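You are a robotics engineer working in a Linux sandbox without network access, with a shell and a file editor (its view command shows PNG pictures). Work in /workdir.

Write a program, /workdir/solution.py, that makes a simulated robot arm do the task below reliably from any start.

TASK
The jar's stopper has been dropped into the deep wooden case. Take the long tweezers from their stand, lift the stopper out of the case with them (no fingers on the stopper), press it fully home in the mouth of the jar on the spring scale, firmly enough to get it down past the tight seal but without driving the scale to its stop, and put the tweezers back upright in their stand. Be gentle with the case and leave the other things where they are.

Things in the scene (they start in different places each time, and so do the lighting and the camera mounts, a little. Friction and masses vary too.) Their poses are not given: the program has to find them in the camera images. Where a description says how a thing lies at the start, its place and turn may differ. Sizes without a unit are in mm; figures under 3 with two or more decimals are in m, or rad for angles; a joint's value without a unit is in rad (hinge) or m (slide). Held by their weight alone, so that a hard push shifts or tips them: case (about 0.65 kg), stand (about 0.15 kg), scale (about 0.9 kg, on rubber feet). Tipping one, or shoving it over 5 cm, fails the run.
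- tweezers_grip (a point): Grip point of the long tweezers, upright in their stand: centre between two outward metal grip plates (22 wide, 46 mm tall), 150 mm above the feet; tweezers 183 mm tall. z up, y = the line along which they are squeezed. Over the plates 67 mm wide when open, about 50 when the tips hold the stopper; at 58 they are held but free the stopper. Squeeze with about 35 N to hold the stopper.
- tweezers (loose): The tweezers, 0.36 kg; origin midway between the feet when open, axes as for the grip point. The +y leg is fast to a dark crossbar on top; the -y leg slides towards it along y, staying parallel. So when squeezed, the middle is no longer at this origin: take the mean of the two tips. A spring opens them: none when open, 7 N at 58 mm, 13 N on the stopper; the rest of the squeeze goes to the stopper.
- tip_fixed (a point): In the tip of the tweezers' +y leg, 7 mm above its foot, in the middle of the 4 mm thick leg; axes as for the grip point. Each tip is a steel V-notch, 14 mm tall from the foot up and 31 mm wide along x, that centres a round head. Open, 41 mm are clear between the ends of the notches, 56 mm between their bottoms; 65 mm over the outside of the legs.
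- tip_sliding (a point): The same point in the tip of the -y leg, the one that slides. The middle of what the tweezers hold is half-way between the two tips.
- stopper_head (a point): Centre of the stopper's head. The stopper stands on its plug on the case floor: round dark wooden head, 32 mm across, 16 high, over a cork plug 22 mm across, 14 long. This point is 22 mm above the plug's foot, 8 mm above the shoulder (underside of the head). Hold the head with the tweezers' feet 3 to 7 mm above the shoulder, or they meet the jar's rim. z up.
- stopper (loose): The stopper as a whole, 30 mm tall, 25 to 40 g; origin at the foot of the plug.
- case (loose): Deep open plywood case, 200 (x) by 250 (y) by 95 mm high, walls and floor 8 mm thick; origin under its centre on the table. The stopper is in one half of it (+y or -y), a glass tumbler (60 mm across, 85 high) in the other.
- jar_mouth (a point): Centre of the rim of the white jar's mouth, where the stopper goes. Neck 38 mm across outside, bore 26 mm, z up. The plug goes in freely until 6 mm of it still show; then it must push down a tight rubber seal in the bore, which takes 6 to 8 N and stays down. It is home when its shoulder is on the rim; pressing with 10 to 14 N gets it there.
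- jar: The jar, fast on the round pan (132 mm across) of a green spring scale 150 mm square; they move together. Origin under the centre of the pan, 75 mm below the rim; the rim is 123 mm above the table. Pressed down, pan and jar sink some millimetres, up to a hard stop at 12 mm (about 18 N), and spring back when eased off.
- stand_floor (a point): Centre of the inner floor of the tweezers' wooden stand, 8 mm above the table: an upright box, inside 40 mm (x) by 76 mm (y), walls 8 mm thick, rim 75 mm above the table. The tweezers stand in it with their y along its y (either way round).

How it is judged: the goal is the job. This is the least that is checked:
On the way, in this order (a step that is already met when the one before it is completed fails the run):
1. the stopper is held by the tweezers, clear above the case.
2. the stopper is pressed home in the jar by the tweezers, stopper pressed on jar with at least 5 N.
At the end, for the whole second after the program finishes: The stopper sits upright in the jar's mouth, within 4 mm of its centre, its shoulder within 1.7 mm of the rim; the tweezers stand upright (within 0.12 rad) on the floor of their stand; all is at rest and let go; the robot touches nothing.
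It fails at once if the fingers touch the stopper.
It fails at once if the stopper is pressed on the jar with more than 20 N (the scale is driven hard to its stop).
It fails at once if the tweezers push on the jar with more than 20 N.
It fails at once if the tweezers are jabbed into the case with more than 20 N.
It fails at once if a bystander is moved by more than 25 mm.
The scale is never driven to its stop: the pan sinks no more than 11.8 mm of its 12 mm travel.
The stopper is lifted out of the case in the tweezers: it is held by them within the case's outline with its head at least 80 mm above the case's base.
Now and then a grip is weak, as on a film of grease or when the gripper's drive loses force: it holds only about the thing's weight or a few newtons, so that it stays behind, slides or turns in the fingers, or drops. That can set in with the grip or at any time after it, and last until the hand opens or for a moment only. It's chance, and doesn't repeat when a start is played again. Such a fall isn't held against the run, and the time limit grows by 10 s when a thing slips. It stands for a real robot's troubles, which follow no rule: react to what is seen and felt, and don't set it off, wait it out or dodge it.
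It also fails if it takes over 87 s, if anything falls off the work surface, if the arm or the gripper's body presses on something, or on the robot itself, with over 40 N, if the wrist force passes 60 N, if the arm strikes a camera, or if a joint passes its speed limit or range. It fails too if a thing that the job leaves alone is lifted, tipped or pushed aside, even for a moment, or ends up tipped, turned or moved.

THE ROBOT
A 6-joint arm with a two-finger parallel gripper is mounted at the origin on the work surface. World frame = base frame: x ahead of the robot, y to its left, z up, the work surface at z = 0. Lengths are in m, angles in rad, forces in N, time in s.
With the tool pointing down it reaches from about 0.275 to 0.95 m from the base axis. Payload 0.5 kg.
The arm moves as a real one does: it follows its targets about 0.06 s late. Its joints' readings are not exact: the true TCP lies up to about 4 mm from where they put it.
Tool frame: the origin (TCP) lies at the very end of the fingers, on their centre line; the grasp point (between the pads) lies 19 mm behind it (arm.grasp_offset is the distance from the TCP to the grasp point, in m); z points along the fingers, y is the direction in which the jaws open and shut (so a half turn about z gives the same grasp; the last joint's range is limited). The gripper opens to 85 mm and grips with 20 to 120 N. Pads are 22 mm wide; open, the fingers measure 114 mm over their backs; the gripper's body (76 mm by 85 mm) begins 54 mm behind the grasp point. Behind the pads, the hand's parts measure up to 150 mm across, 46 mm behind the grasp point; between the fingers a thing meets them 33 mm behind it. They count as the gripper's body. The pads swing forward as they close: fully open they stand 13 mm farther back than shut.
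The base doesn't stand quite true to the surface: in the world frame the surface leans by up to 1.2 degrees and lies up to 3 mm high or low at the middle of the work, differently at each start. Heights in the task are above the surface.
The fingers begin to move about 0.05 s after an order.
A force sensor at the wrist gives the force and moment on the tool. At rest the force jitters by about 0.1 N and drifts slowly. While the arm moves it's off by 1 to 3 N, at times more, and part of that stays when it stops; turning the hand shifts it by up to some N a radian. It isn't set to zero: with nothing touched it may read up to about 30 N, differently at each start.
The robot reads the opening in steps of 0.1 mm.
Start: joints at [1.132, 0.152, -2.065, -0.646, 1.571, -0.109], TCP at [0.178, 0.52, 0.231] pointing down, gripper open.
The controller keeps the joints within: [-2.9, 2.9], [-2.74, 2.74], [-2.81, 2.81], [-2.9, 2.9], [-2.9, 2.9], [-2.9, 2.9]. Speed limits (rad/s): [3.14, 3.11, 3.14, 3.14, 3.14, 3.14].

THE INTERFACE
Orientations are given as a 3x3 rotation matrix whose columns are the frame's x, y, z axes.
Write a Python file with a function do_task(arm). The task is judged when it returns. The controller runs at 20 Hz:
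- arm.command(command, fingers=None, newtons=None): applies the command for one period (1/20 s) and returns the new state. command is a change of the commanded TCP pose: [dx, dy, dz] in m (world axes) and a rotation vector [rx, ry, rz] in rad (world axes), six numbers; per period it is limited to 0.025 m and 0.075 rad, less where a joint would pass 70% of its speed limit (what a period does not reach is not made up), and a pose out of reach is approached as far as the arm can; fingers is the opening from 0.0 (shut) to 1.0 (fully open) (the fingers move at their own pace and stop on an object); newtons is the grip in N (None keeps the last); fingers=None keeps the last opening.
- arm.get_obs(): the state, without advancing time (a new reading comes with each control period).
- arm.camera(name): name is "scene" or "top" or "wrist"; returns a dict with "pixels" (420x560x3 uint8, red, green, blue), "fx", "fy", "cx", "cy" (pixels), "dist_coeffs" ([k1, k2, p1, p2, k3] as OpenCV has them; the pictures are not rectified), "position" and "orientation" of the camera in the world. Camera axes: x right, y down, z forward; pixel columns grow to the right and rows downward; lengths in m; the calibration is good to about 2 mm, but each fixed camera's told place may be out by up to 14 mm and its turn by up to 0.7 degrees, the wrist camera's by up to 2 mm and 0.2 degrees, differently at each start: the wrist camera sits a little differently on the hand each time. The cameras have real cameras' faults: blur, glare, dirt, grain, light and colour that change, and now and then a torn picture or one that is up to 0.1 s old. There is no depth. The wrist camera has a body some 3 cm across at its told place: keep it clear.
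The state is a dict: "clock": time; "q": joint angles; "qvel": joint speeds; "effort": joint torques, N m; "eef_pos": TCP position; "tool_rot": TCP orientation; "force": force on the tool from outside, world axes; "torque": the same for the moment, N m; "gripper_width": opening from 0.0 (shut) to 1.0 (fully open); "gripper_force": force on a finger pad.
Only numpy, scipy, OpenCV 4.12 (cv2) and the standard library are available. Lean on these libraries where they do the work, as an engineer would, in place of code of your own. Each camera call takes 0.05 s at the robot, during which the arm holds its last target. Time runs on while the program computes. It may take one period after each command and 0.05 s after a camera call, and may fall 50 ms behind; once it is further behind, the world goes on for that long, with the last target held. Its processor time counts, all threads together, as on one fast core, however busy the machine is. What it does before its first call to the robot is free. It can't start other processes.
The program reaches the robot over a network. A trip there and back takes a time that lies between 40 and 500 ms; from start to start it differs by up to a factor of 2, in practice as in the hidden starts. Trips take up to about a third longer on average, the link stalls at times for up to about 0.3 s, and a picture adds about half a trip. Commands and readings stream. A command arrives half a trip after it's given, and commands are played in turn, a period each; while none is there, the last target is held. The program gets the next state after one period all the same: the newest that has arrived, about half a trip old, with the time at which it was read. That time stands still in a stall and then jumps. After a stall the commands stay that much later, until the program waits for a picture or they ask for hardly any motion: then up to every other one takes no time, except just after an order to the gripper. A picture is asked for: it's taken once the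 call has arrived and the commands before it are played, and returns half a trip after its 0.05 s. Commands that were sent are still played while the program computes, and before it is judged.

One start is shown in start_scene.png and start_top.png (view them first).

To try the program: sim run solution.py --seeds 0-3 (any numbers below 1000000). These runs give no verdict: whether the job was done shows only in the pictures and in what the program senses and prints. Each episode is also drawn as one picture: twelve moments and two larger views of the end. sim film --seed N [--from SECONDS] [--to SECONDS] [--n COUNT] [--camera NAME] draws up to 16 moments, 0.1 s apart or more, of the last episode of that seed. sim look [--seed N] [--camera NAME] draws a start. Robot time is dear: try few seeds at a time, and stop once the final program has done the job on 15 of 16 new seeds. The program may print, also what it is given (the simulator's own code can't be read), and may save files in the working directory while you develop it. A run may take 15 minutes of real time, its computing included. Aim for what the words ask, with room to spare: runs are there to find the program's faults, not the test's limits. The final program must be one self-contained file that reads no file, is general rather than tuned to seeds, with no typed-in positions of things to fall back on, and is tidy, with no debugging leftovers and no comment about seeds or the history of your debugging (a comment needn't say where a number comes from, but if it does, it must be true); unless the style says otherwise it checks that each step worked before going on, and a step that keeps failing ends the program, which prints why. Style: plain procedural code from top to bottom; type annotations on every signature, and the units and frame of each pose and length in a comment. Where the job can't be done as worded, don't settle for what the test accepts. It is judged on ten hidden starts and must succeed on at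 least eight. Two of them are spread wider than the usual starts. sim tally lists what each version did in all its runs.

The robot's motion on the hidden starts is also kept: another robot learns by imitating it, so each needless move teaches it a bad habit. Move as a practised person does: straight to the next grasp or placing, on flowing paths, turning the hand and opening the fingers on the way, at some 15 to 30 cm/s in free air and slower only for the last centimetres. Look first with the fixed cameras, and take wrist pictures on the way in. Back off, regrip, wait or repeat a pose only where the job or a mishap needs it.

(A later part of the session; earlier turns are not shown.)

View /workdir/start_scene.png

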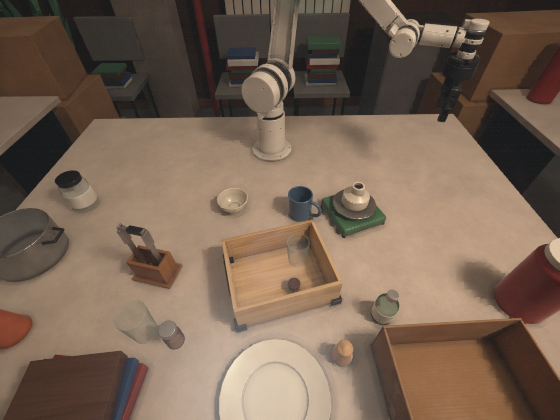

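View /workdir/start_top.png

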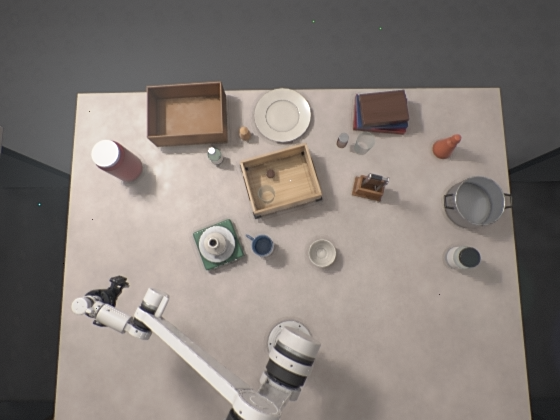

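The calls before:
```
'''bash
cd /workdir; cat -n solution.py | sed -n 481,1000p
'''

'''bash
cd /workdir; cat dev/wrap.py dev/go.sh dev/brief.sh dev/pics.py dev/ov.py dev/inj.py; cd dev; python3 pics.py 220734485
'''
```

```text
   481	    both = above + 0.5 * cv2.dilate(aslant, np.ones((9, 9), np.uint8))  # a wall may hide it from the slanted view
   482	    place = np.array(np.unravel_index(both.argmax(), both.shape)) * cell - corner
   483	    return np.r_[place, FLOOR], float(both.max())
   484	
   485	
   486	def find_stand(view: View, near: Array, span: float, in_front: Sequence[Block], filled: bool) -> tuple[Array, float]:
   487	    """The stand's world pose in a wrist view, within span (m) of near (world), and the share seen."""
   488	    rough, _ = seek(view, STAND_NEAR, near, span, 0.001, 0.2, 0.04)
   489	    upright = placed(rough @ pose(FLOOR * UP - FEET), tweezers_blocks(RELAXED)) if filled else []
   490	    walls = placed(rough, [block((-0.025, 0.025), (-0.043, 0.043), (0.0, STAND_RIM - 0.003))])
   491	    outline = np.vstack([STAND_OUTLINE, silhouettes([STAND_BASE], carry(inverse(rough), view.eye))])
   492	    return fit(view, outline, rough, (0.003, 0.003, 0.005, LEAN, LEAN, 0.03), [*in_front, *upright, *walls])
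   493	
   494	
   495	def find_standing_tweezers(view: View, near: Array, span: float, in_front: Sequence[Block]) -> tuple[Array, float]:
   496	    """The world pose of upright tweezers within span (m) of near (world), either way round, and the share seen."""
   497	    candidates = []
   498	    for way_round in (0.0, np.pi):
   499	        rough, score = seek(view, CROSSBAR, near @ pose(turn=way_round * UP), span, 0.0007)
   500	        outline = silhouettes(tweezers_blocks(RELAXED), carry(inverse(rough), view.eye))
   501	        tweezers, seen = fit(view, outline, rough, (0.002, 0.002, 0.001, LEAN, LEAN, 0.04), in_front)
   502	        candidates.append((score + seen, tweezers, seen))
   503	    print("  ways", [round(f[0], 2) for f in candidates])  #DBG
   504	    return max(candidates, key=lambda candidate: candidate[0])[1:]
   505	
   506	
   507	def best_match(view: View, field: Array, outline: Array, frame: Array, shifts: Array) -> tuple[Array, float]:
   508	    """The shift (m, the thing's frame) that best lays an outline at a world pose on an edge field, and its score."""
   509	    normals = edge_normals(view, outline, frame)[1]
   510	    wanted = np.c_[normals[:, 1] ** 2 - normals[:, 0] ** 2, 2 * normals[:, 0] * normals[:, 1]]
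   511	    pixels = project(view, carry(frame, outline[:, :3] + shifts[:, None])).astype(np.float32)
   512	    scores = np.einsum("spc,pc->s", cv2.remap(field, pixels, None, cv2.INTER_LINEAR), wanted) / len(outline)
   513	    return shifts[scores.argmax()], float(scores.max())
   514	
   515	
   516	def find_held_tweezers(view: View, expected: Array, width: float, foot: Array | None) -> tuple[Array, float]:
   517	    """The world pose of the tweezers in the fingers, and the share seen; width (m) is that over their plates.
   518	
   519	    They may have slid or turned between the pads from the expected pose (world). The plates and the crossbar
   520	    tell the slide, the tips the turn. foot (m, tweezers frame) is that of the stopper, if they hold it.
   521	    """
   522	    blocks = tweezers_blocks(width)
   523	    field = cv2.merge(edge_field(view.image))
   524	
   525	    def outline_at(frame: Array) -> Array:
   526	        eye = carry(inverse(frame), view.eye)
   527	        outline = silhouettes(blocks, eye)
   528	        return outline if foot is None else outline[~hidden(outline[:, :3], eye, placed(pose(foot), HEAD_BLOCKS), 0.0)]
   529	
   530	    outline = outline_at(expected)
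   531	    upper, tips = outline[outline[:, 2] > -0.03], outline[outline[:, 2] < -0.125]
   532	    slide, upper_score = best_match(view, field, upper, expected, np.mgrid[0:1, -6:7, -60:25].reshape(3, -1).T * 0.0005)
   533	    pads = expected @ pose(0.010 * UP)  # the middle of the patch that the pads press on, world
   534	    candidates = []
   535	    for pitch in np.arange(-0.48, 0.49, 0.04):
   536	        turned = pads @ pose(turn=(0, pitch, 0)) @ inverse(pads) @ expected @ pose(slide)
   537	        shift, score = best_match(view, field, tips, turned, np.mgrid[-6:7, -5:6, 0:1].reshape(3, -1).T * 0.0005)
   538	        unlikely = 0.06 * min(1.0, (pitch / 0.08) ** 2)
   539	        candidates.append((score - unlikely, turned @ pose(turn=np.array([-shift[1], shift[0], 0]) / FEET[2])))
   540	    score, rough = max(candidates, key=lambda candidate: candidate[0])
   541	    tweezers, seen = fit(view, outline_at(rough), rough, (0.0015, 0.002, 0.0015, 0.01, 0.01, 0.03))
   542	    print("  held", 0, round(upper_score, 2), round(score, 2), round(seen, 2), show(inverse(expected) @ tweezers))  #DBG
   543	    return tweezers, seen
   544	
   545	
   546	def fit_stopper(view: View, guess: Array, spread: Sequence[float], in_front: Sequence[Block]) -> tuple[Array, float]:
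   547	    """The stopper's world pose at the height and lean of guess (world), and the share seen."""
   548	    outline = cylinder(HEAD_RADIUS, SHOULDER + BEVEL, HEAD_TOP - BEVEL, carry(inverse(guess), view.eye))
   549	    return fit(view, outline, guess, (*spread, 0.0003, 0.001, 0.001, 0.001), in_front)
   550	
   551	
   552	def find_held_stopper(view: View, tweezers: Array, foot: Array, in_front: Sequence[Block]) -> tuple[Array, float]:
   553	    """The foot of the stopper in the tips (m, tweezers frame), given about where it is, and the share seen."""
   554	    fits = [fit_stopper(view, tweezers @ pose(foot + (x, 0, 0)), (0.002, 0.0005), in_front) for x in (0.0, -0.003, 0.003)]
   555	    stopper, seen = max(fits, key=lambda found: found[1])
   556	    foot = carry(inverse(tweezers), stopper[:3, 3])
   557	    sight = foot + 0.022 * UP - carry(inverse(tweezers), view.eye)
   558	    # The notches centre the head, so a head that seems well off centre is higher or lower than was thought.
   559	    return foot - sight / sight[0] * (foot[0] - np.clip(foot[0], -0.0012, 0.0012)), seen
   560	
   561	
   562	def find_case(view: View, near: Array, in_front: Sequence[Block]) -> tuple[Array, bool]:
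   563	    """The case's world pose in a wrist view, close to near (world), and whether its height is beyond doubt.
   564	
   565	    The height follows from the rim's apparent size; at a wrong one, a wall's inner edge can pass for its outer one.
   566	    """
   567	    rough, _ = seek(view, CASE_NEAR, pose(-near[2, 3] * UP) @ near, 0.009, 0.0012, 0.06, 0.012)
   568	    heights = np.arange(-0.008, 0.011, 0.0026)  # world (m)
   569	    poses, scores = zip(*(seek(view, CASE_NEAR, pose(z * UP) @ rough, 0.011, 0.0012, 0.012, 0.012) for z in heights))
   570	    scores = np.array(scores) - 0.05 * ((heights - heights.mean()) / 0.009) ** 2
   571	    best = int(scores.argmax())
   572	    margin = scores[best] - scores[np.abs(heights - heights[best]) > 0.006].max()
   573	    case, seen = fit(view, CASE_OUTLINE, poses[best], (0.003, 0.003, 0.004, LEAN, LEAN, 0.02), in_front)
   574	    print("  case", round(margin, 2), round(seen, 2), show(case))  #DBG
   575	    return case, margin > 0.07 and seen > 0.55
   576	
   577	
   578	def find_stopper(view: View, scene: Scene, in_front: Sequence[Block]) -> float:
   579	    """Bring the stopper's pose in the scene up to date from a wrist view. Returns the share of it seen."""
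   580	    rough, _ = seek(view, HEAD, scene.stopper, 0.012 if scene.in_jar else 0.035, 0.001)
   581	    case, sure = scene.case, scene.floor_known
   582	    if not scene.in_jar:
   583	        case, sure = find_case(view, pose(rough[:3, 3] - scene.stopper[:3, 3]) @ scene.case, in_front)
   584	        rough[2, 3] = carry(case, np.r_[carry(inverse(case), rough[:3, 3])[:2], FLOOR])[2]
   585	    stopper, seen = fit_stopper(view, rough, (0.003, 0.003), in_front)
   586	    print("stopper", show(scene.stopper), show(stopper), round(seen, 2))  #DBG
   587	    if seen > 0.5:
   588	        scene.case, scene.stopper, scene.floor_known = case, stopper, sure
   589	    return seen
   590	
   591	
   592	def find_scale(view: View, near: Array, in_front: Sequence[Block]) -> tuple[Array, float]:
   593	    """The scale's world pose in a wrist view: its height from the pan, its centre from the jar's bore."""
   594	    rough, score = seek(view, SCALE_NEAR, near, 0.035, 0.001)
   595	    pan, pan_seen = fit(view, PAN_OUTLINE, rough, (0.003, 0.003, 0.005, 0.001, 0.001, 0.001), in_front)
   596	    bore = cylinder(0.013, JAR_RIM, JAR_RIM - 0.004, carry(inverse(pan), view.eye))
   597	    scale, bore_seen = fit(view, bore, pan, (0.002, 0.002, 0.0003, 0.001, 0.001, 0.001), in_front)
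   598	    print("  scale", round(score, 2), round(pan_seen, 2), round(bore_seen, 2), show(pan), show(scale))  #DBG
   599	    return scale, min(pan_seen, bore_seen)
   600	
   601	
   602	# ---------------------------------------------------------------- moving
   603	
   604	def tool_pose(robot: Robot) -> Array:
   605	    """The measured tool pose (world)."""
   606	    tool = pose(robot.state["eef_pos"])
   607	    tool[:3, :3] = robot.state["tool_rot"]
   608	    return tool
   609	
   610	
   611	def opening(robot: Robot) -> float:
   612	    """The measured opening of the fingers (m)."""
   613	    return robot.state["gripper_width"] * OPEN
   614	
   615	
   616	def pinching(robot: Robot) -> bool:
   617	    """Whether the opening is that of the tips closed on the stopper's head."""
   618	    return -0.0006 < opening(robot) - PINCHED < 0.003
   619	
   620	
   621	def swing(width: float) -> Array:
   622	    """How the pads stand at this opening (m), relative to the CARRY opening (tool frame)."""
   623	    return pose(PAD_SWING * (CARRY - width) * UP)
   624	
   625	
   626	def step(robot: Robot, target: Array, width: float | None = None) -> None:
   627	    """Command a tool pose (world), and if given an opening (m), for one period."""
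   628	    turn = Rotation.from_matrix(target[:3, :3] @ robot.target[:3, :3].T).as_rotvec()
   629	    fingers = None if width is None else width / OPEN
   630	    robot.state = robot.arm.command(np.r_[target[:3, 3] - robot.target[:3, 3], turn], fingers, robot.squeeze)
   631	    robot.target = target.copy()
   632	    if robot.hold is not None and robot.state["gripper_force"] < 1.0:
   633	        raise Dropped("the tweezers have left the fingers")
   634	    if robot.foot is not None and abs(opening(robot) - PINCHED) > 0.004:
   635	        robot.foot = None
   636	        raise Mishap("the stopper has left the tips")
   637	
   638	
   639	def rounded_path(corners: Sequence[Array], speeds: Sequence[float]) -> tuple[Array, Array]:
   640	    """Closely spaced points (world, m) through the corners, rounded off, and the speed allowed at each (m/s)."""
   641	    legs = np.diff(corners, axis=0)
   642	    lengths = np.maximum(np.linalg.norm(legs, axis=1), 1e-6)
   643	    cuts = np.r_[0, np.minimum(np.minimum(lengths[:-1], lengths[1:]) / 2, 0.12), 0]
   644	    points, limits = [], []
   645	    for i, (leg, length) in enumerate(zip(legs, lengths)):
   646	        start, end = corners[i] + leg * cuts[i] / length, corners[i + 1] - leg * cuts[i + 1] / length
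   647	        points.append(np.linspace(start, end, 2 + int(length / 0.002)))
   648	        limits.append(np.full(len(points[-1]), speeds[i]))
   649	        if cuts[i + 1] > 0:
   650	            onward = corners[i + 1] + legs[i + 1] * cuts[i + 1] / lengths[i + 1]
   651	            share = np.linspace(0, 1, 41)[1:-1, None]
   652	            points.append((1 - share) ** 2 * end + 2 * share * (1 - share) * corners[i + 1] + share ** 2 * onward)
   653	            bend = np.linalg.norm(leg / length - legs[i + 1] / lengths[i + 1]) + 1e-6
   654	            through = np.sqrt(2 * ACCELERATION * cuts[i + 1] / bend)
   655	            limits.append(np.minimum(through, np.where(share[:, 0] < 0.5, speeds[i], speeds[i + 1])))
   656	    return np.vstack(points), np.concatenate(limits)
   657	
   658	
   659	def glide(robot: Robot, goal: Array, speeds: Sequence[float], via: Sequence[Array] = (),
   660	          stop: Callable[[], bool] | None = None, onward: float = 0.0) -> bool:
   661	    """Flow through the via points (TCP, world, m) to a tool pose (world), with one speed (m/s) for each leg.
   662	
   663	    The move ends at the speed onward (m/s). Returns False if stop() cut it short.
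   664	    """
   665	    start = robot.target
   666	    corners = [start[:3, 3], *via, goal[:3, 3]]
   667	    points, limits = rounded_path(corners, speeds)
   668	    gaps = np.linalg.norm(np.diff(points, axis=0), axis=1) + 1e-9
   669	    travelled = np.r_[0, np.cumsum(gaps)]
   670	    turn = Rotation.from_matrix(goal[:3, :3] @ start[:3, :3].T).as_rotvec()
   671	    turning = travelled[-1] * (0.5 if stop else 1.0)
   672	    limits = np.minimum(limits, TURN_RATE * turning / (np.linalg.norm(turn) + 1e-6))
   673	    limits[[0, -1]] = 0.002, max(onward, 0.002)
   674	    reachable = limits ** 2 + 2 * ACCELERATION * np.abs(travelled[:, None] - travelled)
   675	    speed = np.sqrt(reachable.min(1))
   676	    times = np.r_[0, np.cumsum(2 * gaps / (speed[:-1] + speed[1:]))]
   677	    ticks = np.arange(-1, times[-1] / PERIOD + (1 if onward else 3)) * PERIOD
   678	    distances = np.convolve(np.interp(ticks, times, travelled), np.ones(3) / 3, "valid")
   679	    places = np.column_stack([np.interp(distances, travelled, points[:, axis]) for axis in range(3)])
   680	    climb = np.diff(places[:, 2], append=places[-1, 2]) / PERIOD
   681	    outward = places * (1, 1, 0) / np.hypot(places[:, :1], places[:, 1:2])
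   682	    for distance, place in zip(distances, places + outward * DRAG * np.tanh(climb[:, None] / 0.08)):
   683	        target = pose(turn=turn * min(distance / turning, 1.0)) @ start
   684	        target[:3, 3] = place
   685	        step(robot, target)
   686	        if stop is not None and stop():
   687	            return False
   688	    return True
   689	
   690	
   691	def cross_table(robot: Robot, goal: Array, rise_to: float | None = None) -> None:
   692	    """Go to a tool pose (world) through free air, first straight up if a TCP height (world, m) is given."""
   693	    here = robot.target[:3, 3]
   694	    via, speeds = [], [FAST]
   695	    if rise_to is not None:
   696	        here = np.r_[here[:2], rise_to]
   697	        via, speeds = [here], [NEAR, FAST]
   698	    line = np.linspace(here, goal[:3, 3], 41)
   699	    radii = np.hypot(line[:, 0], line[:, 1])
   700	    if radii.min() < min(INNER_REACH, radii[0], radii[-1]):
   701	        detour = line[radii.argmin()] * np.r_[np.full(2, (INNER_REACH + 0.01) / radii.min()), 1]
   702	        via, speeds = via + [detour], speeds + [FAST]
   703	    glide(robot, goal, speeds, via)
   704	
   705	
   706	def settle(robot: Robot) -> None:
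   707	    """Hold the target until the arm has caught up with it."""
   708	    for _ in range(14):
   709	        before = robot.state
   710	        step(robot, robot.target)
   711	        off = np.linalg.norm(robot.state["eef_pos"] - robot.target[:3, 3])
< truncated lines 232-264 >
..._held_tweezers(view, tool @ swing(width) @ robot.hold, plates, robot.foot)
   745	    if seen > 0.42:
   746	        robot.hold = inverse(tool @ swing(width)) @ tweezers
   747	    in_front = finger_blocks(tool, width) + placed(tool @ swing(width) @ robot.hold, tweezers_blocks(plates))
   748	    return tweezers if seen > 0.42 else None, in_front
   749	
   750	
   751	def tool_for(robot: Robot, point: Array, place: Array, yaw: float, width: float = CARRY) -> Array:
   752	    """The tool pose (world) that has the tweezers upright, with a point of theirs (m) at place (world, m).
   753	
   754	    yaw (rad) is the heading of the hand, and width (m) its opening.
   755	    """
   756	    turned = np.pi if robot.hold[0, 0] < 0 else 0.0
   757	    return pose(place, (yaw + turned) * UP) @ pose(-point) @ inverse(swing(width) @ robot.hold)
   758	
   759	
   760	def pointing_down(position: Array, yaw: float) -> Array:
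   761	    """The tool pose (world) with the TCP at position (world, m) and the camera on the side of heading yaw (rad)."""
   762	    return pose(position, yaw * UP) @ pose(turn=(np.pi, 0, 0))
   763	
   764	
   765	def pushed_up(robot: Robot, newtons: float) -> Callable[[], bool]:
   766	    """A test of whether the upward force on the tool has grown by so many N from now."""
   767	    rest = robot.state["force"][2]
   768	    return lambda: robot.state["force"][2] - rest > newtons
   769	
   770	
   771	# ---------------------------------------------------------------- the job
   772	
   773	def see_stand(robot: Robot, scene: Scene, span: float) -> Array | None:
   774	    """With the empty hand above the stand: the world pose of the tweezers upright in it, or None.
   775	
   776	    The stand is sought within span (m) of where it was thought to be.
   777	    """
   778	    for _ in range(TRIES):
   779	        view = look(robot)
   780	        fingers = finger_blocks(tool_pose(robot), OPEN)
   781	        stand, stand_seen = find_stand(view, scene.stand, span, fingers, True)
   782	        tweezers, seen = find_standing_tweezers(view, stand @ pose(FLOOR * UP - FEET), 0.008,
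   783	                                                fingers + placed(stand, STAND_WALLS))
   784	        print("stand", show(scene.stand), show(stand), round(stand_seen, 2), show(inverse(stand) @ tweezers), round(seen, 2))  #DBG
   785	        if stand_seen > 0.65 and seen > 0.45:
   786	            scene.stand = stand
   787	            return tweezers
   788	    return None
   789	
   790	
   791	def grip_tweezers(robot: Robot, tweezers: Array) -> None:
   792	    """Come down on upright tweezers (world pose) and grip them by their plates."""
   793	    grasp = pointing_down(carry(tweezers, GRASP_HEIGHT * UP), yaw_of(facing_ahead(tweezers)))
   794	    place, above = grasp[:3, 3], robot.target
   795	    if not glide(robot, grasp, (NEAR, NEAR, MEDIUM), (place + 0.055 * UP, place + 0.02 * UP), pushed_up(robot, 8.0)):
   796	        glide(robot, above, (NEAR,))
   797	        raise Mishap("the fingers met something on the way down to the tweezers")
   798	    move_fingers(robot, CARRY, 0.35)
   799	    if robot.state["gripper_force"] < 2.0 or abs(opening(robot) - CARRY) > 0.004:
   800	        move_fingers(robot, OPEN, 0.2)
   801	        glide(robot, above, (NEAR,))
   802	        raise Mishap("the fingers did not close on the tweezers")
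   803	    seen = inverse(tool_pose(robot)) @ tweezers  # the fingers centre and square them, but leave their pitch
   804	    half_turn = pose(turn=np.pi * UP if seen[0, 0] < 0 else (0, 0, 0))
   805	    robot.hold = pose(seen[:3, 3] * (1, 0, 1), (0, -np.arcsin(seen[0, 2]), 0)) @ pose(turn=(np.pi, 0, 0)) @ half_turn
   806	
   807	
   808	def take_tweezers(robot: Robot, scene: Scene) -> None:
   809	    """Look at the tweezers in their stand from above, and grip them."""
   810	    cross_table(robot, pointing_down(carry(scene.stand, np.array([0.010, 0.0, LOOK_HEIGHT])), yaw_of(scene.stand)))
   811	    thought = scene.stand
   812	    tweezers = see_stand(robot, scene, 0.035)
   813	    if tweezers is None:
   814	        raise Stuck("the tweezers are not to be seen upright in their stand")
   815	    correction = pose((scene.stand[:3, 3] - thought[:3, 3]) * (1, 1, 0))  # the fixed cameras' error, much the same everywhere
   816	    scene.case, scene.stopper, scene.scale = (correction @ p for p in (scene.case, scene.stopper, scene.scale))
   817	    grip_tweezers(robot, tweezers)
   818	
   819	
   820	def feel_floor(robot: Robot, scene: Scene) -> None:
   821	    """With the open tips round the stopper, touch down lightly to learn the height of the case's floor."""
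   822	    settle(robot)
   823	    if glide(robot, pose(-0.036 * UP) @ robot.target, (CREEP,), stop=pushed_up(robot, 1.8)):
   824	        raise Mishap("the case's floor was not felt")
   825	    print("floor felt", carry(tool_pose(robot) @ robot.hold, FEET)[2] - scene.stopper[2, 3])  #DBG
   826	    scene.stopper[2, 3] = carry(tool_pose(robot) @ robot.hold, FEET)[2]
   827	
   828	
   829	def pinch(robot: Robot) -> None:
   830	    """Squeeze the tweezers as far as they go."""
   831	    move_fingers(robot, PINCHED - 0.008, 0.3)
   832	    if robot.state["gripper_force"] < SQUEEZE / 2:
   833	        move_fingers(robot, CARRY, 0.2)
   834	        raise WeakGrip("the fingers are too weak to squeeze the tweezers")
   835	
   836	
   837	def take_stopper(robot: Robot, scene: Scene) -> None:
   838	    """Look at the stopper past the tips, lower them round its head and squeeze."""
   839	    yaw = yaw_of(scene.stand)
   840	    over = scene.stopper[:3, 3] + carry(pose(turn=yaw * UP), np.array([-0.025, 0.0, 0.0]))
   841	    over[2] = max(scene.case[2, 3] + CASE_RIM + 0.040, over[2] + 0.075)
   842	    above = tool_for(robot, FEET, over, yaw)
   843	    cross_table(robot, above, above[2, 3] + 0.015)
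   844	    for _ in range(TRIES):
   845	        view = look(robot)
   846	        tweezers, in_front = see_hold(robot, view)
   847	        if tweezers is not None and find_stopper(view, scene, in_front) > 0.5:
   848	            break
   849	    else:
   850	        raise Stuck("the stopper or the tweezers' tips are not to be seen")
   851	    if abs(robot.hold[2, 3] - GRASP_HEIGHT) > 0.008 or abs(robot.hold[0, 2]) > 0.15 or opening(robot) > CARRY + 0.002:
   852	        raise WeakGrip("the tweezers have slipped in the fingers")
   853	
   854	    goal = tool_for(robot, FEET, scene.stopper[:3, 3] + (SHOULDER + BITE) * UP, yaw)
   855	    aligned = np.r_[goal[:2, 3], robot.target[2, 3] - 0.028]
   856	    if not glide(robot, goal, (NEAR, NEAR, SLOW), (aligned, goal[:3, 3] + 0.018 * UP), pushed_up(robot, 5.0)):
   857	        raise Mishap("the tips met something on the way down to the stopper")
   858	    if scene.floor_known:
   859	        pinch(robot)
   860	    if not pinching(robot) and not scene.in_jar:
   861	        if scene.floor_known:
   862	            move_fingers(robot, CARRY, 0.2)
   863	        feel_floor(robot, scene)
   864	        glide(robot, tool_for(robot, FEET, scene.stopper[:3, 3] + (SHOULDER + BITE) * UP, yaw), (SLOW,))
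   865	        settle(robot)
   866	        pinch(robot)
   867	    print("pinch", opening(robot), robot.state["gripper_force"], show(inverse(goal) @ tool_pose(robot)))  #DBG
   868	    if not pinching(robot):
   869	        move_fingers(robot, CARRY, 0.2)
   870	        raise Mishap("the tips did not close on the stopper's head")
   871	    tweezers = tool_pose(robot) @ swing(opening(robot)) @ robot.hold
   872	    robot.foot = carry(inverse(tweezers), scene.stopper[:3, 3]) * UP
   873	
   874	
   875	def aim_at_jar(robot: Robot, scene: Scene) -> None:
   876	    """Carry the stopper to just above the jar, measuring both in one picture on the way in."""
   877	    yaw, width = yaw_of(scene.stand), opening(robot)
   878	    mouth = carry(scene.scale, JAR_RIM * UP)
   879	    back = (robot.target[:3, 3] - mouth) * (1, 1, 0)
   880	    aside = carry(pose(turn=yaw * UP), np.array([-0.040, 0.0, 0.030])) + back * 0.02 / max(np.linalg.norm(back), 0.1)
   881	    above = tool_for(robot, robot.foot, mouth + aside, yaw, width)
   882	    cross_table(robot, above, above[2, 3])
   883	    for _ in range(TRIES):
   884	        view = look(robot)
   885	        tweezers, in_front = see_hold(robot, view)
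   886	        if tweezers is None:
   887	            continue
   888	        foot, stopper_seen = find_held_stopper(view, tweezers, robot.foot, in_front)
   889	        scale, seen = find_scale(view, scene.scale, in_front + placed(tweezers @ pose(foot), HEAD_BLOCKS))
   890	        print("jar", show(scene.scale), round(seen, 2), foot * 1e3, round(stopper_seen, 2))  #DBG
   891	        if seen > 0.5 and stopper_seen > 0.4:
   892	            break
   893	    else:
   894	        raise Stuck("the jar's mouth or the stopper in the tips is not to be seen")
   895	    scene.scale, robot.foot, robot.squeeze = scale, foot, FIRM_SQUEEZE
   896	    goal = tool_for(robot, robot.foot, carry(scale, (JAR_RIM + 0.006) * UP), yaw, width)
   897	    glide(robot, goal, (NEAR, SLOW), (goal[:3, 3] + 0.014 * UP,), onward=INSERT)
   898	
   899	
   900	def press_home(robot: Robot, scene: Scene) -> None:
   901	    """Lower the plug into the bore, press it past the seal, ease off and let go."""
   902	    mouth = carry(scene.scale, JAR_RIM * UP)
   903	    foot = carry(swing(opening(robot)) @ robot.hold, robot.foot)  # tool frame (m)
   904	
   905	    def sink(distance: float) -> float:
   906	        """Go down by distance (m), keeping over the bore. Returns the foot's height above the unloaded rim (m)."""
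   907	        off = mouth - carry(tool_pose(robot), foot)
   908	        step(robot, pose(np.r_[np.clip(0.15 * off[:2], -0.0005, 0.0005), -distance]) @ robot.target)
   909	        return carry(tool_pose(robot), foot)[2] - mouth[2]
   910	
   911	    free = [robot.state["force"][2]]  # readings with nothing touched (N)
   912	    force, levels = 0.0, []  # levels: where the foot would be if the scale sprang back (m above the rim)
   913	    for _ in range(160):
   914	        lead = robot.state["eef_pos"][2] - robot.target[2, 3]
   915	        height = sink(np.clip((PRESS - force) / SPRING + 0.002 - lead, 0.0001, INSERT * PERIOD))
   916	        if height > 0.003:
   917	            free.append(robot.state["force"][2])
   918	        force = robot.state["force"][2] - np.median(free[-6:])
   919	        0 and print("   %.2f %.1f %.1f" % (robot.state["clock"], height * 1e3, force))  #DBG
   920	        if force > 3.5:
   921	            levels.append(height + force / SPRING)
   922	        on_rim = bool(levels) and levels[-1] > -0.003 and force > 5.0
   923	        if force > PRESS - 0.7 or on_rim or height < -0.055:
   924	            break
   925	    pressed = force > PRESS - 0.7
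   926	    print("press", np.round([levels[0], levels[-1], force], 4) if levels else None, len(free))  #DBG
   927	    if not levels or levels[-1] > -0.005:
   928	        raise Mishap("the plug did not go into the bore")
   929	    slid = levels[0] - levels[-1] > SEAL_TRAVEL + 0.0025 and levels[-1] < -SHOULDER - 0.0025
   930	
   931	    sink(0.0)
   932	    for _ in range(40):
   933	        sink(-0.0012)
   934	        if robot.state["force"][2] - np.median(free[-6:]) < 4.5:
   935	            break
   936	    robot.foot, robot.squeeze = None, SQUEEZE
   937	    move_fingers(robot, CARRY, 0.25)
   938	    scene.in_jar = scene.floor_known = True
   939	    scene.stopper = pose(mouth + (SEAL_TRAVEL / 3 - SHOULDER) * UP)
   940	    if not pressed or slid or levels[-1] > 0.004 - SHOULDER:
   941	        raise Mishap("the stopper was not felt to go home")
   942	    scene.home = True
   943	
   944	
   945	def return_tweezers(robot: Robot, scene: Scene) -> None:
   946	    """Stand the tweezers on the floor of their stand, let go, and lift the hand clear."""
   947	    above = tool_for(robot, FEET, carry(scene.stand, (STAND_RIM + 0.055) * UP), yaw_of(scene.stand))
   948	    cross_table(robot, above, max(above[2, 3], robot.target[2, 3] + 0.06 * scene.in_jar))
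   949	    for _ in range(TRIES):
   950	        view = look(robot)
   951	        tweezers, in_front = see_hold(robot, view)
   952	        stand, seen = find_stand(view, scene.stand, 0.015, in_front, False)
   953	        print("stand again", show(stand), round(seen, 2))  #DBG
   954	        if seen > 0.65:
   955	            scene.stand = stand
   956	        if seen > 0.65 and tweezers is not None:
   957	            break
   958	
   959	    floor = carry(scene.stand, STAND_RIM * UP) + (FLOOR - STAND_RIM) * UP
   960	    goal = tool_for(robot, FEET, floor, yaw_of(scene.stand))
   961	    place = goal[:3, 3]
   962	    touch, bump = pushed_up(robot, 2.5), pushed_up(robot, 5.5)
   963	    glide(robot, pose(-0.007 * UP) @ goal, (NEAR, NEAR, SLOW, CREEP), [place + z * UP for z in (0.09, 0.018, 0.004)],
   964	          lambda: bump() or (robot.state["eef_pos"][2] < place[2] + 0.006 and touch()))
   965	    print("placed at", robot.state["eef_pos"] - place)  #DBG
   966	    if robot.state["eef_pos"][2] > place[2] + 0.012:
   967	        raise Mishap("the tweezers caught on the stand")
   968	    robot.hold = None
   969	    move_fingers(robot, OPEN, 0.35)
   970	    glide(robot, pose(0.085 * UP) @ robot.target, (NEAR,))
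   971	    if see_stand(robot, scene, 0.015) is None:
   972	        raise Stuck("the tweezers are not seen to stand upright in their stand")
   973	
   974	
   975	def pick_up_again(robot: Robot, scene: Scene) -> None:
   976	    """After losing the tweezers: open the hand, lift it clear, and grip them again if they stand below it."""
   977	    last = tool_pose(robot) @ robot.hold
   978	    robot.hold, robot.foot, robot.squeeze = None, None, SQUEEZE
   979	    move_fingers(robot, OPEN, 0.15)
   980	    nearest = min((scene.stand, scene.case), key=lambda place: np.linalg.norm(place[:2, 3] - last[:2, 3]))
   981	    ground = np.r_[last[:2, 3], nearest[2, 3]]
   982	    glide(robot, pointing_down(ground + max(LOOK_HEIGHT, last[2, 3]) * UP, yaw_of(scene.stand)), (NEAR,))
   983	    tweezers, seen = find_standing_tweezers(look(robot), pose(ground + FLOOR * UP - FEET, yaw_of(last) * UP), 0.025,
   984	                                            finger_blocks(tool_pose(robot), OPEN))
   985	    print("below", show(tweezers), seen)  #DBG
   986	    if seen > 0.5:
   987	        grip_tweezers(robot, tweezers)
   988	
   989	
   990	def do_task(arm: Any) -> None:
   991	    robot = Robot(arm, arm.get_obs(), np.eye(4))
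   992	    robot.target = tool_pose(robot)
   993	    trouble: Mishap | None = None
   994	    try:
   995	        scene = survey(robot)
   996	        for _ in range(MISHAPS + 1):
   997	            try:
   998	                if isinstance(trouble, Dropped):
   999	                    pick_up_again(robot, scene)
  1000	                if isinstance(trouble, WeakGrip):
```

```text


# ---- development wrapper
import pickle as _pk, time as _tm, traceback as _tb
np.set_printoptions(precision=4, suppress=True, linewidth=200)
def show(F): return '%s%s' % (np.round(F[:3, 3] * 1e3, 1), np.round(Rotation.from_matrix(F[:3, :3]).as_rotvec(), 3))
class _Spy:
    def __init__(s, arm): s.arm, s.log, s.pics = arm, [], []
    def get_obs(s): return s.arm.get_obs()
    def command(s, c, f=None, n=None):
        o = s.arm.command(c, f, n); s.log.append((np.array(c), f, o)); return o
    def camera(s, name):
        c = s.arm.camera(name); s.pics.append((name, c, s.arm.get_obs())); return c
_real = do_task
def do_task(arm):
    spy = _Spy(arm)
    try: _real(spy)
    except Exception: print(_tb.format_exc())
    name = '/workdir/dev/data/r_%d.pkl' % int(_tm.time() * 1e3 % 1e9)
    print('LOG', name, 'clock', arm.get_obs()['clock'])
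    spy.camera('scene'); spy.camera('top')
    _pk.dump((spy.pics, spy.log), open(name, 'wb'))
#!/bin/bash
cd /workdir; cat ${SRC:-solution.py} dev/wrap.py > dev/run.py; sim run dev/run.py --seeds $1 | tee -a dev/all.log
#!/bin/bash
/workdir/dev/go.sh $1 | grep -v "drawn\|printed\|ways\|survey" | sed 's/peaks (forces.*limit)://; s/np.float64//g' | cut -c1-170
from lib import *
import sys
ims=[]
for f in sys.argv[1:]:
    P,L=pickle.load(open(f if '/' in f else 'data/r_%s.pkl'%f,'rb'))
    for n,c,o in P[2:]:
        im=bgr(c);cv2.putText(im,'%s %.1f'%(f[-8:],o['clock']),(5,20),0,.6,(255,0,0),2);ims.append(im)
cv2.imwrite('../m.png',tile(ims,4))
from lib import *
import importlib,os
os.system('cat ../solution.py wrap.py > run.py')
import run as S
REC=[]
_fit=S.fit
def fit(view,outline,guess,spread,in_front=()):
    F,q=_fit(view,outline,guess,spread,in_front)
    pts=S.carry(F,outline[:,:3]);ol=outline[~S.hidden(pts,view.eye,in_front,.002)]
    if len(ol):
        px,n=S.edge_normals(view,ol,F);fd,tr=S.nearest_edges(view,px,n,ol[:,6],1.5)
        REC.append((px,(tr>0)&(np.linalg.norm(fd-px,axis=1)<1)))
    return F,q
S.fit=fit
def draw(c,x0,y0,w,h,f,last=None):
    im=cv2.undistort(bgr(c),K(c),c['dist_coeffs']);im=cv2.resize(im[y0:y0+h,x0:x0+w],None,fx=f,fy=f,interpolation=cv2.INTER_CUBIC)
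    for uv,g in (REC if last is None else REC[-last:]):
        for u,k in zip(uv,g): cv2.circle(im,tuple(np.round((u-[x0,y0]+.5)*f-.5).astype(int).tolist()),1,(0,230,0) if k else (0,0,255),-1)
    REC.clear();return im
def tool(o):
    T=np.eye(4);T[:3,:3]=o['tool_rot'];T[:3,3]=o['eef_pos'];return T
def load(f): return pickle.load(open('data/r_%s.pkl'%f,'rb'))
NOM=S.pose((0,0,-.013),(np.pi,0,0))
import sys
mode=sys.argv[1];s=open('/workdir/solution.py').read()
s+='''

_MODE=%r
_ST={'n':0,'on':False,'done':False,'w':None}
_step=step
def step(robot,target,width=None):
    st=_ST
    if width is not None: st['w']=width
    z=target[2,3];rising=z>robot.target[2,3]+1e-4;sinking=z<robot.target[2,3]-1e-4
    if not st['done'] and not st['on'] and robot.hold is not None:
        if _MODE=='behind' and rising: st['on']=True
        if _MODE=='slide' and z>.27: st['on']=True
        if _MODE=='low' and sinking and z<.172 and robot.state['clock']>6: st['on']=True
        if st['on']: print('INJECT',robot.state['clock'])
    if st['on']:
        st['n']+=1
        if _MODE=='slide':
            width=.0655
            if st['n']>%s: st['on']=False;st['done']=True;width=CARRY
        elif robot.hold is None: st['on']=False;st['done']=True
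        else: width=.069
    _step(robot,target,width)
if _MODE=='rim':
    _fs=find_scale
    def find_scale(*a):
        F,q=_fs(*a);_ST['n']+=1
        return (pose((.004,.002,0))@F if _ST['n']==1 else F),q
if _MODE=='deep':
    _fc=find_case
    def find_case(*a):
        F,q=_fc(*a);return pose(-.010*UP)@F,q
'''%(mode,sys.argv[2] if len(sys.argv)>2 else 3)
open('/workdir/dev/injected.py','w').write(s)
```

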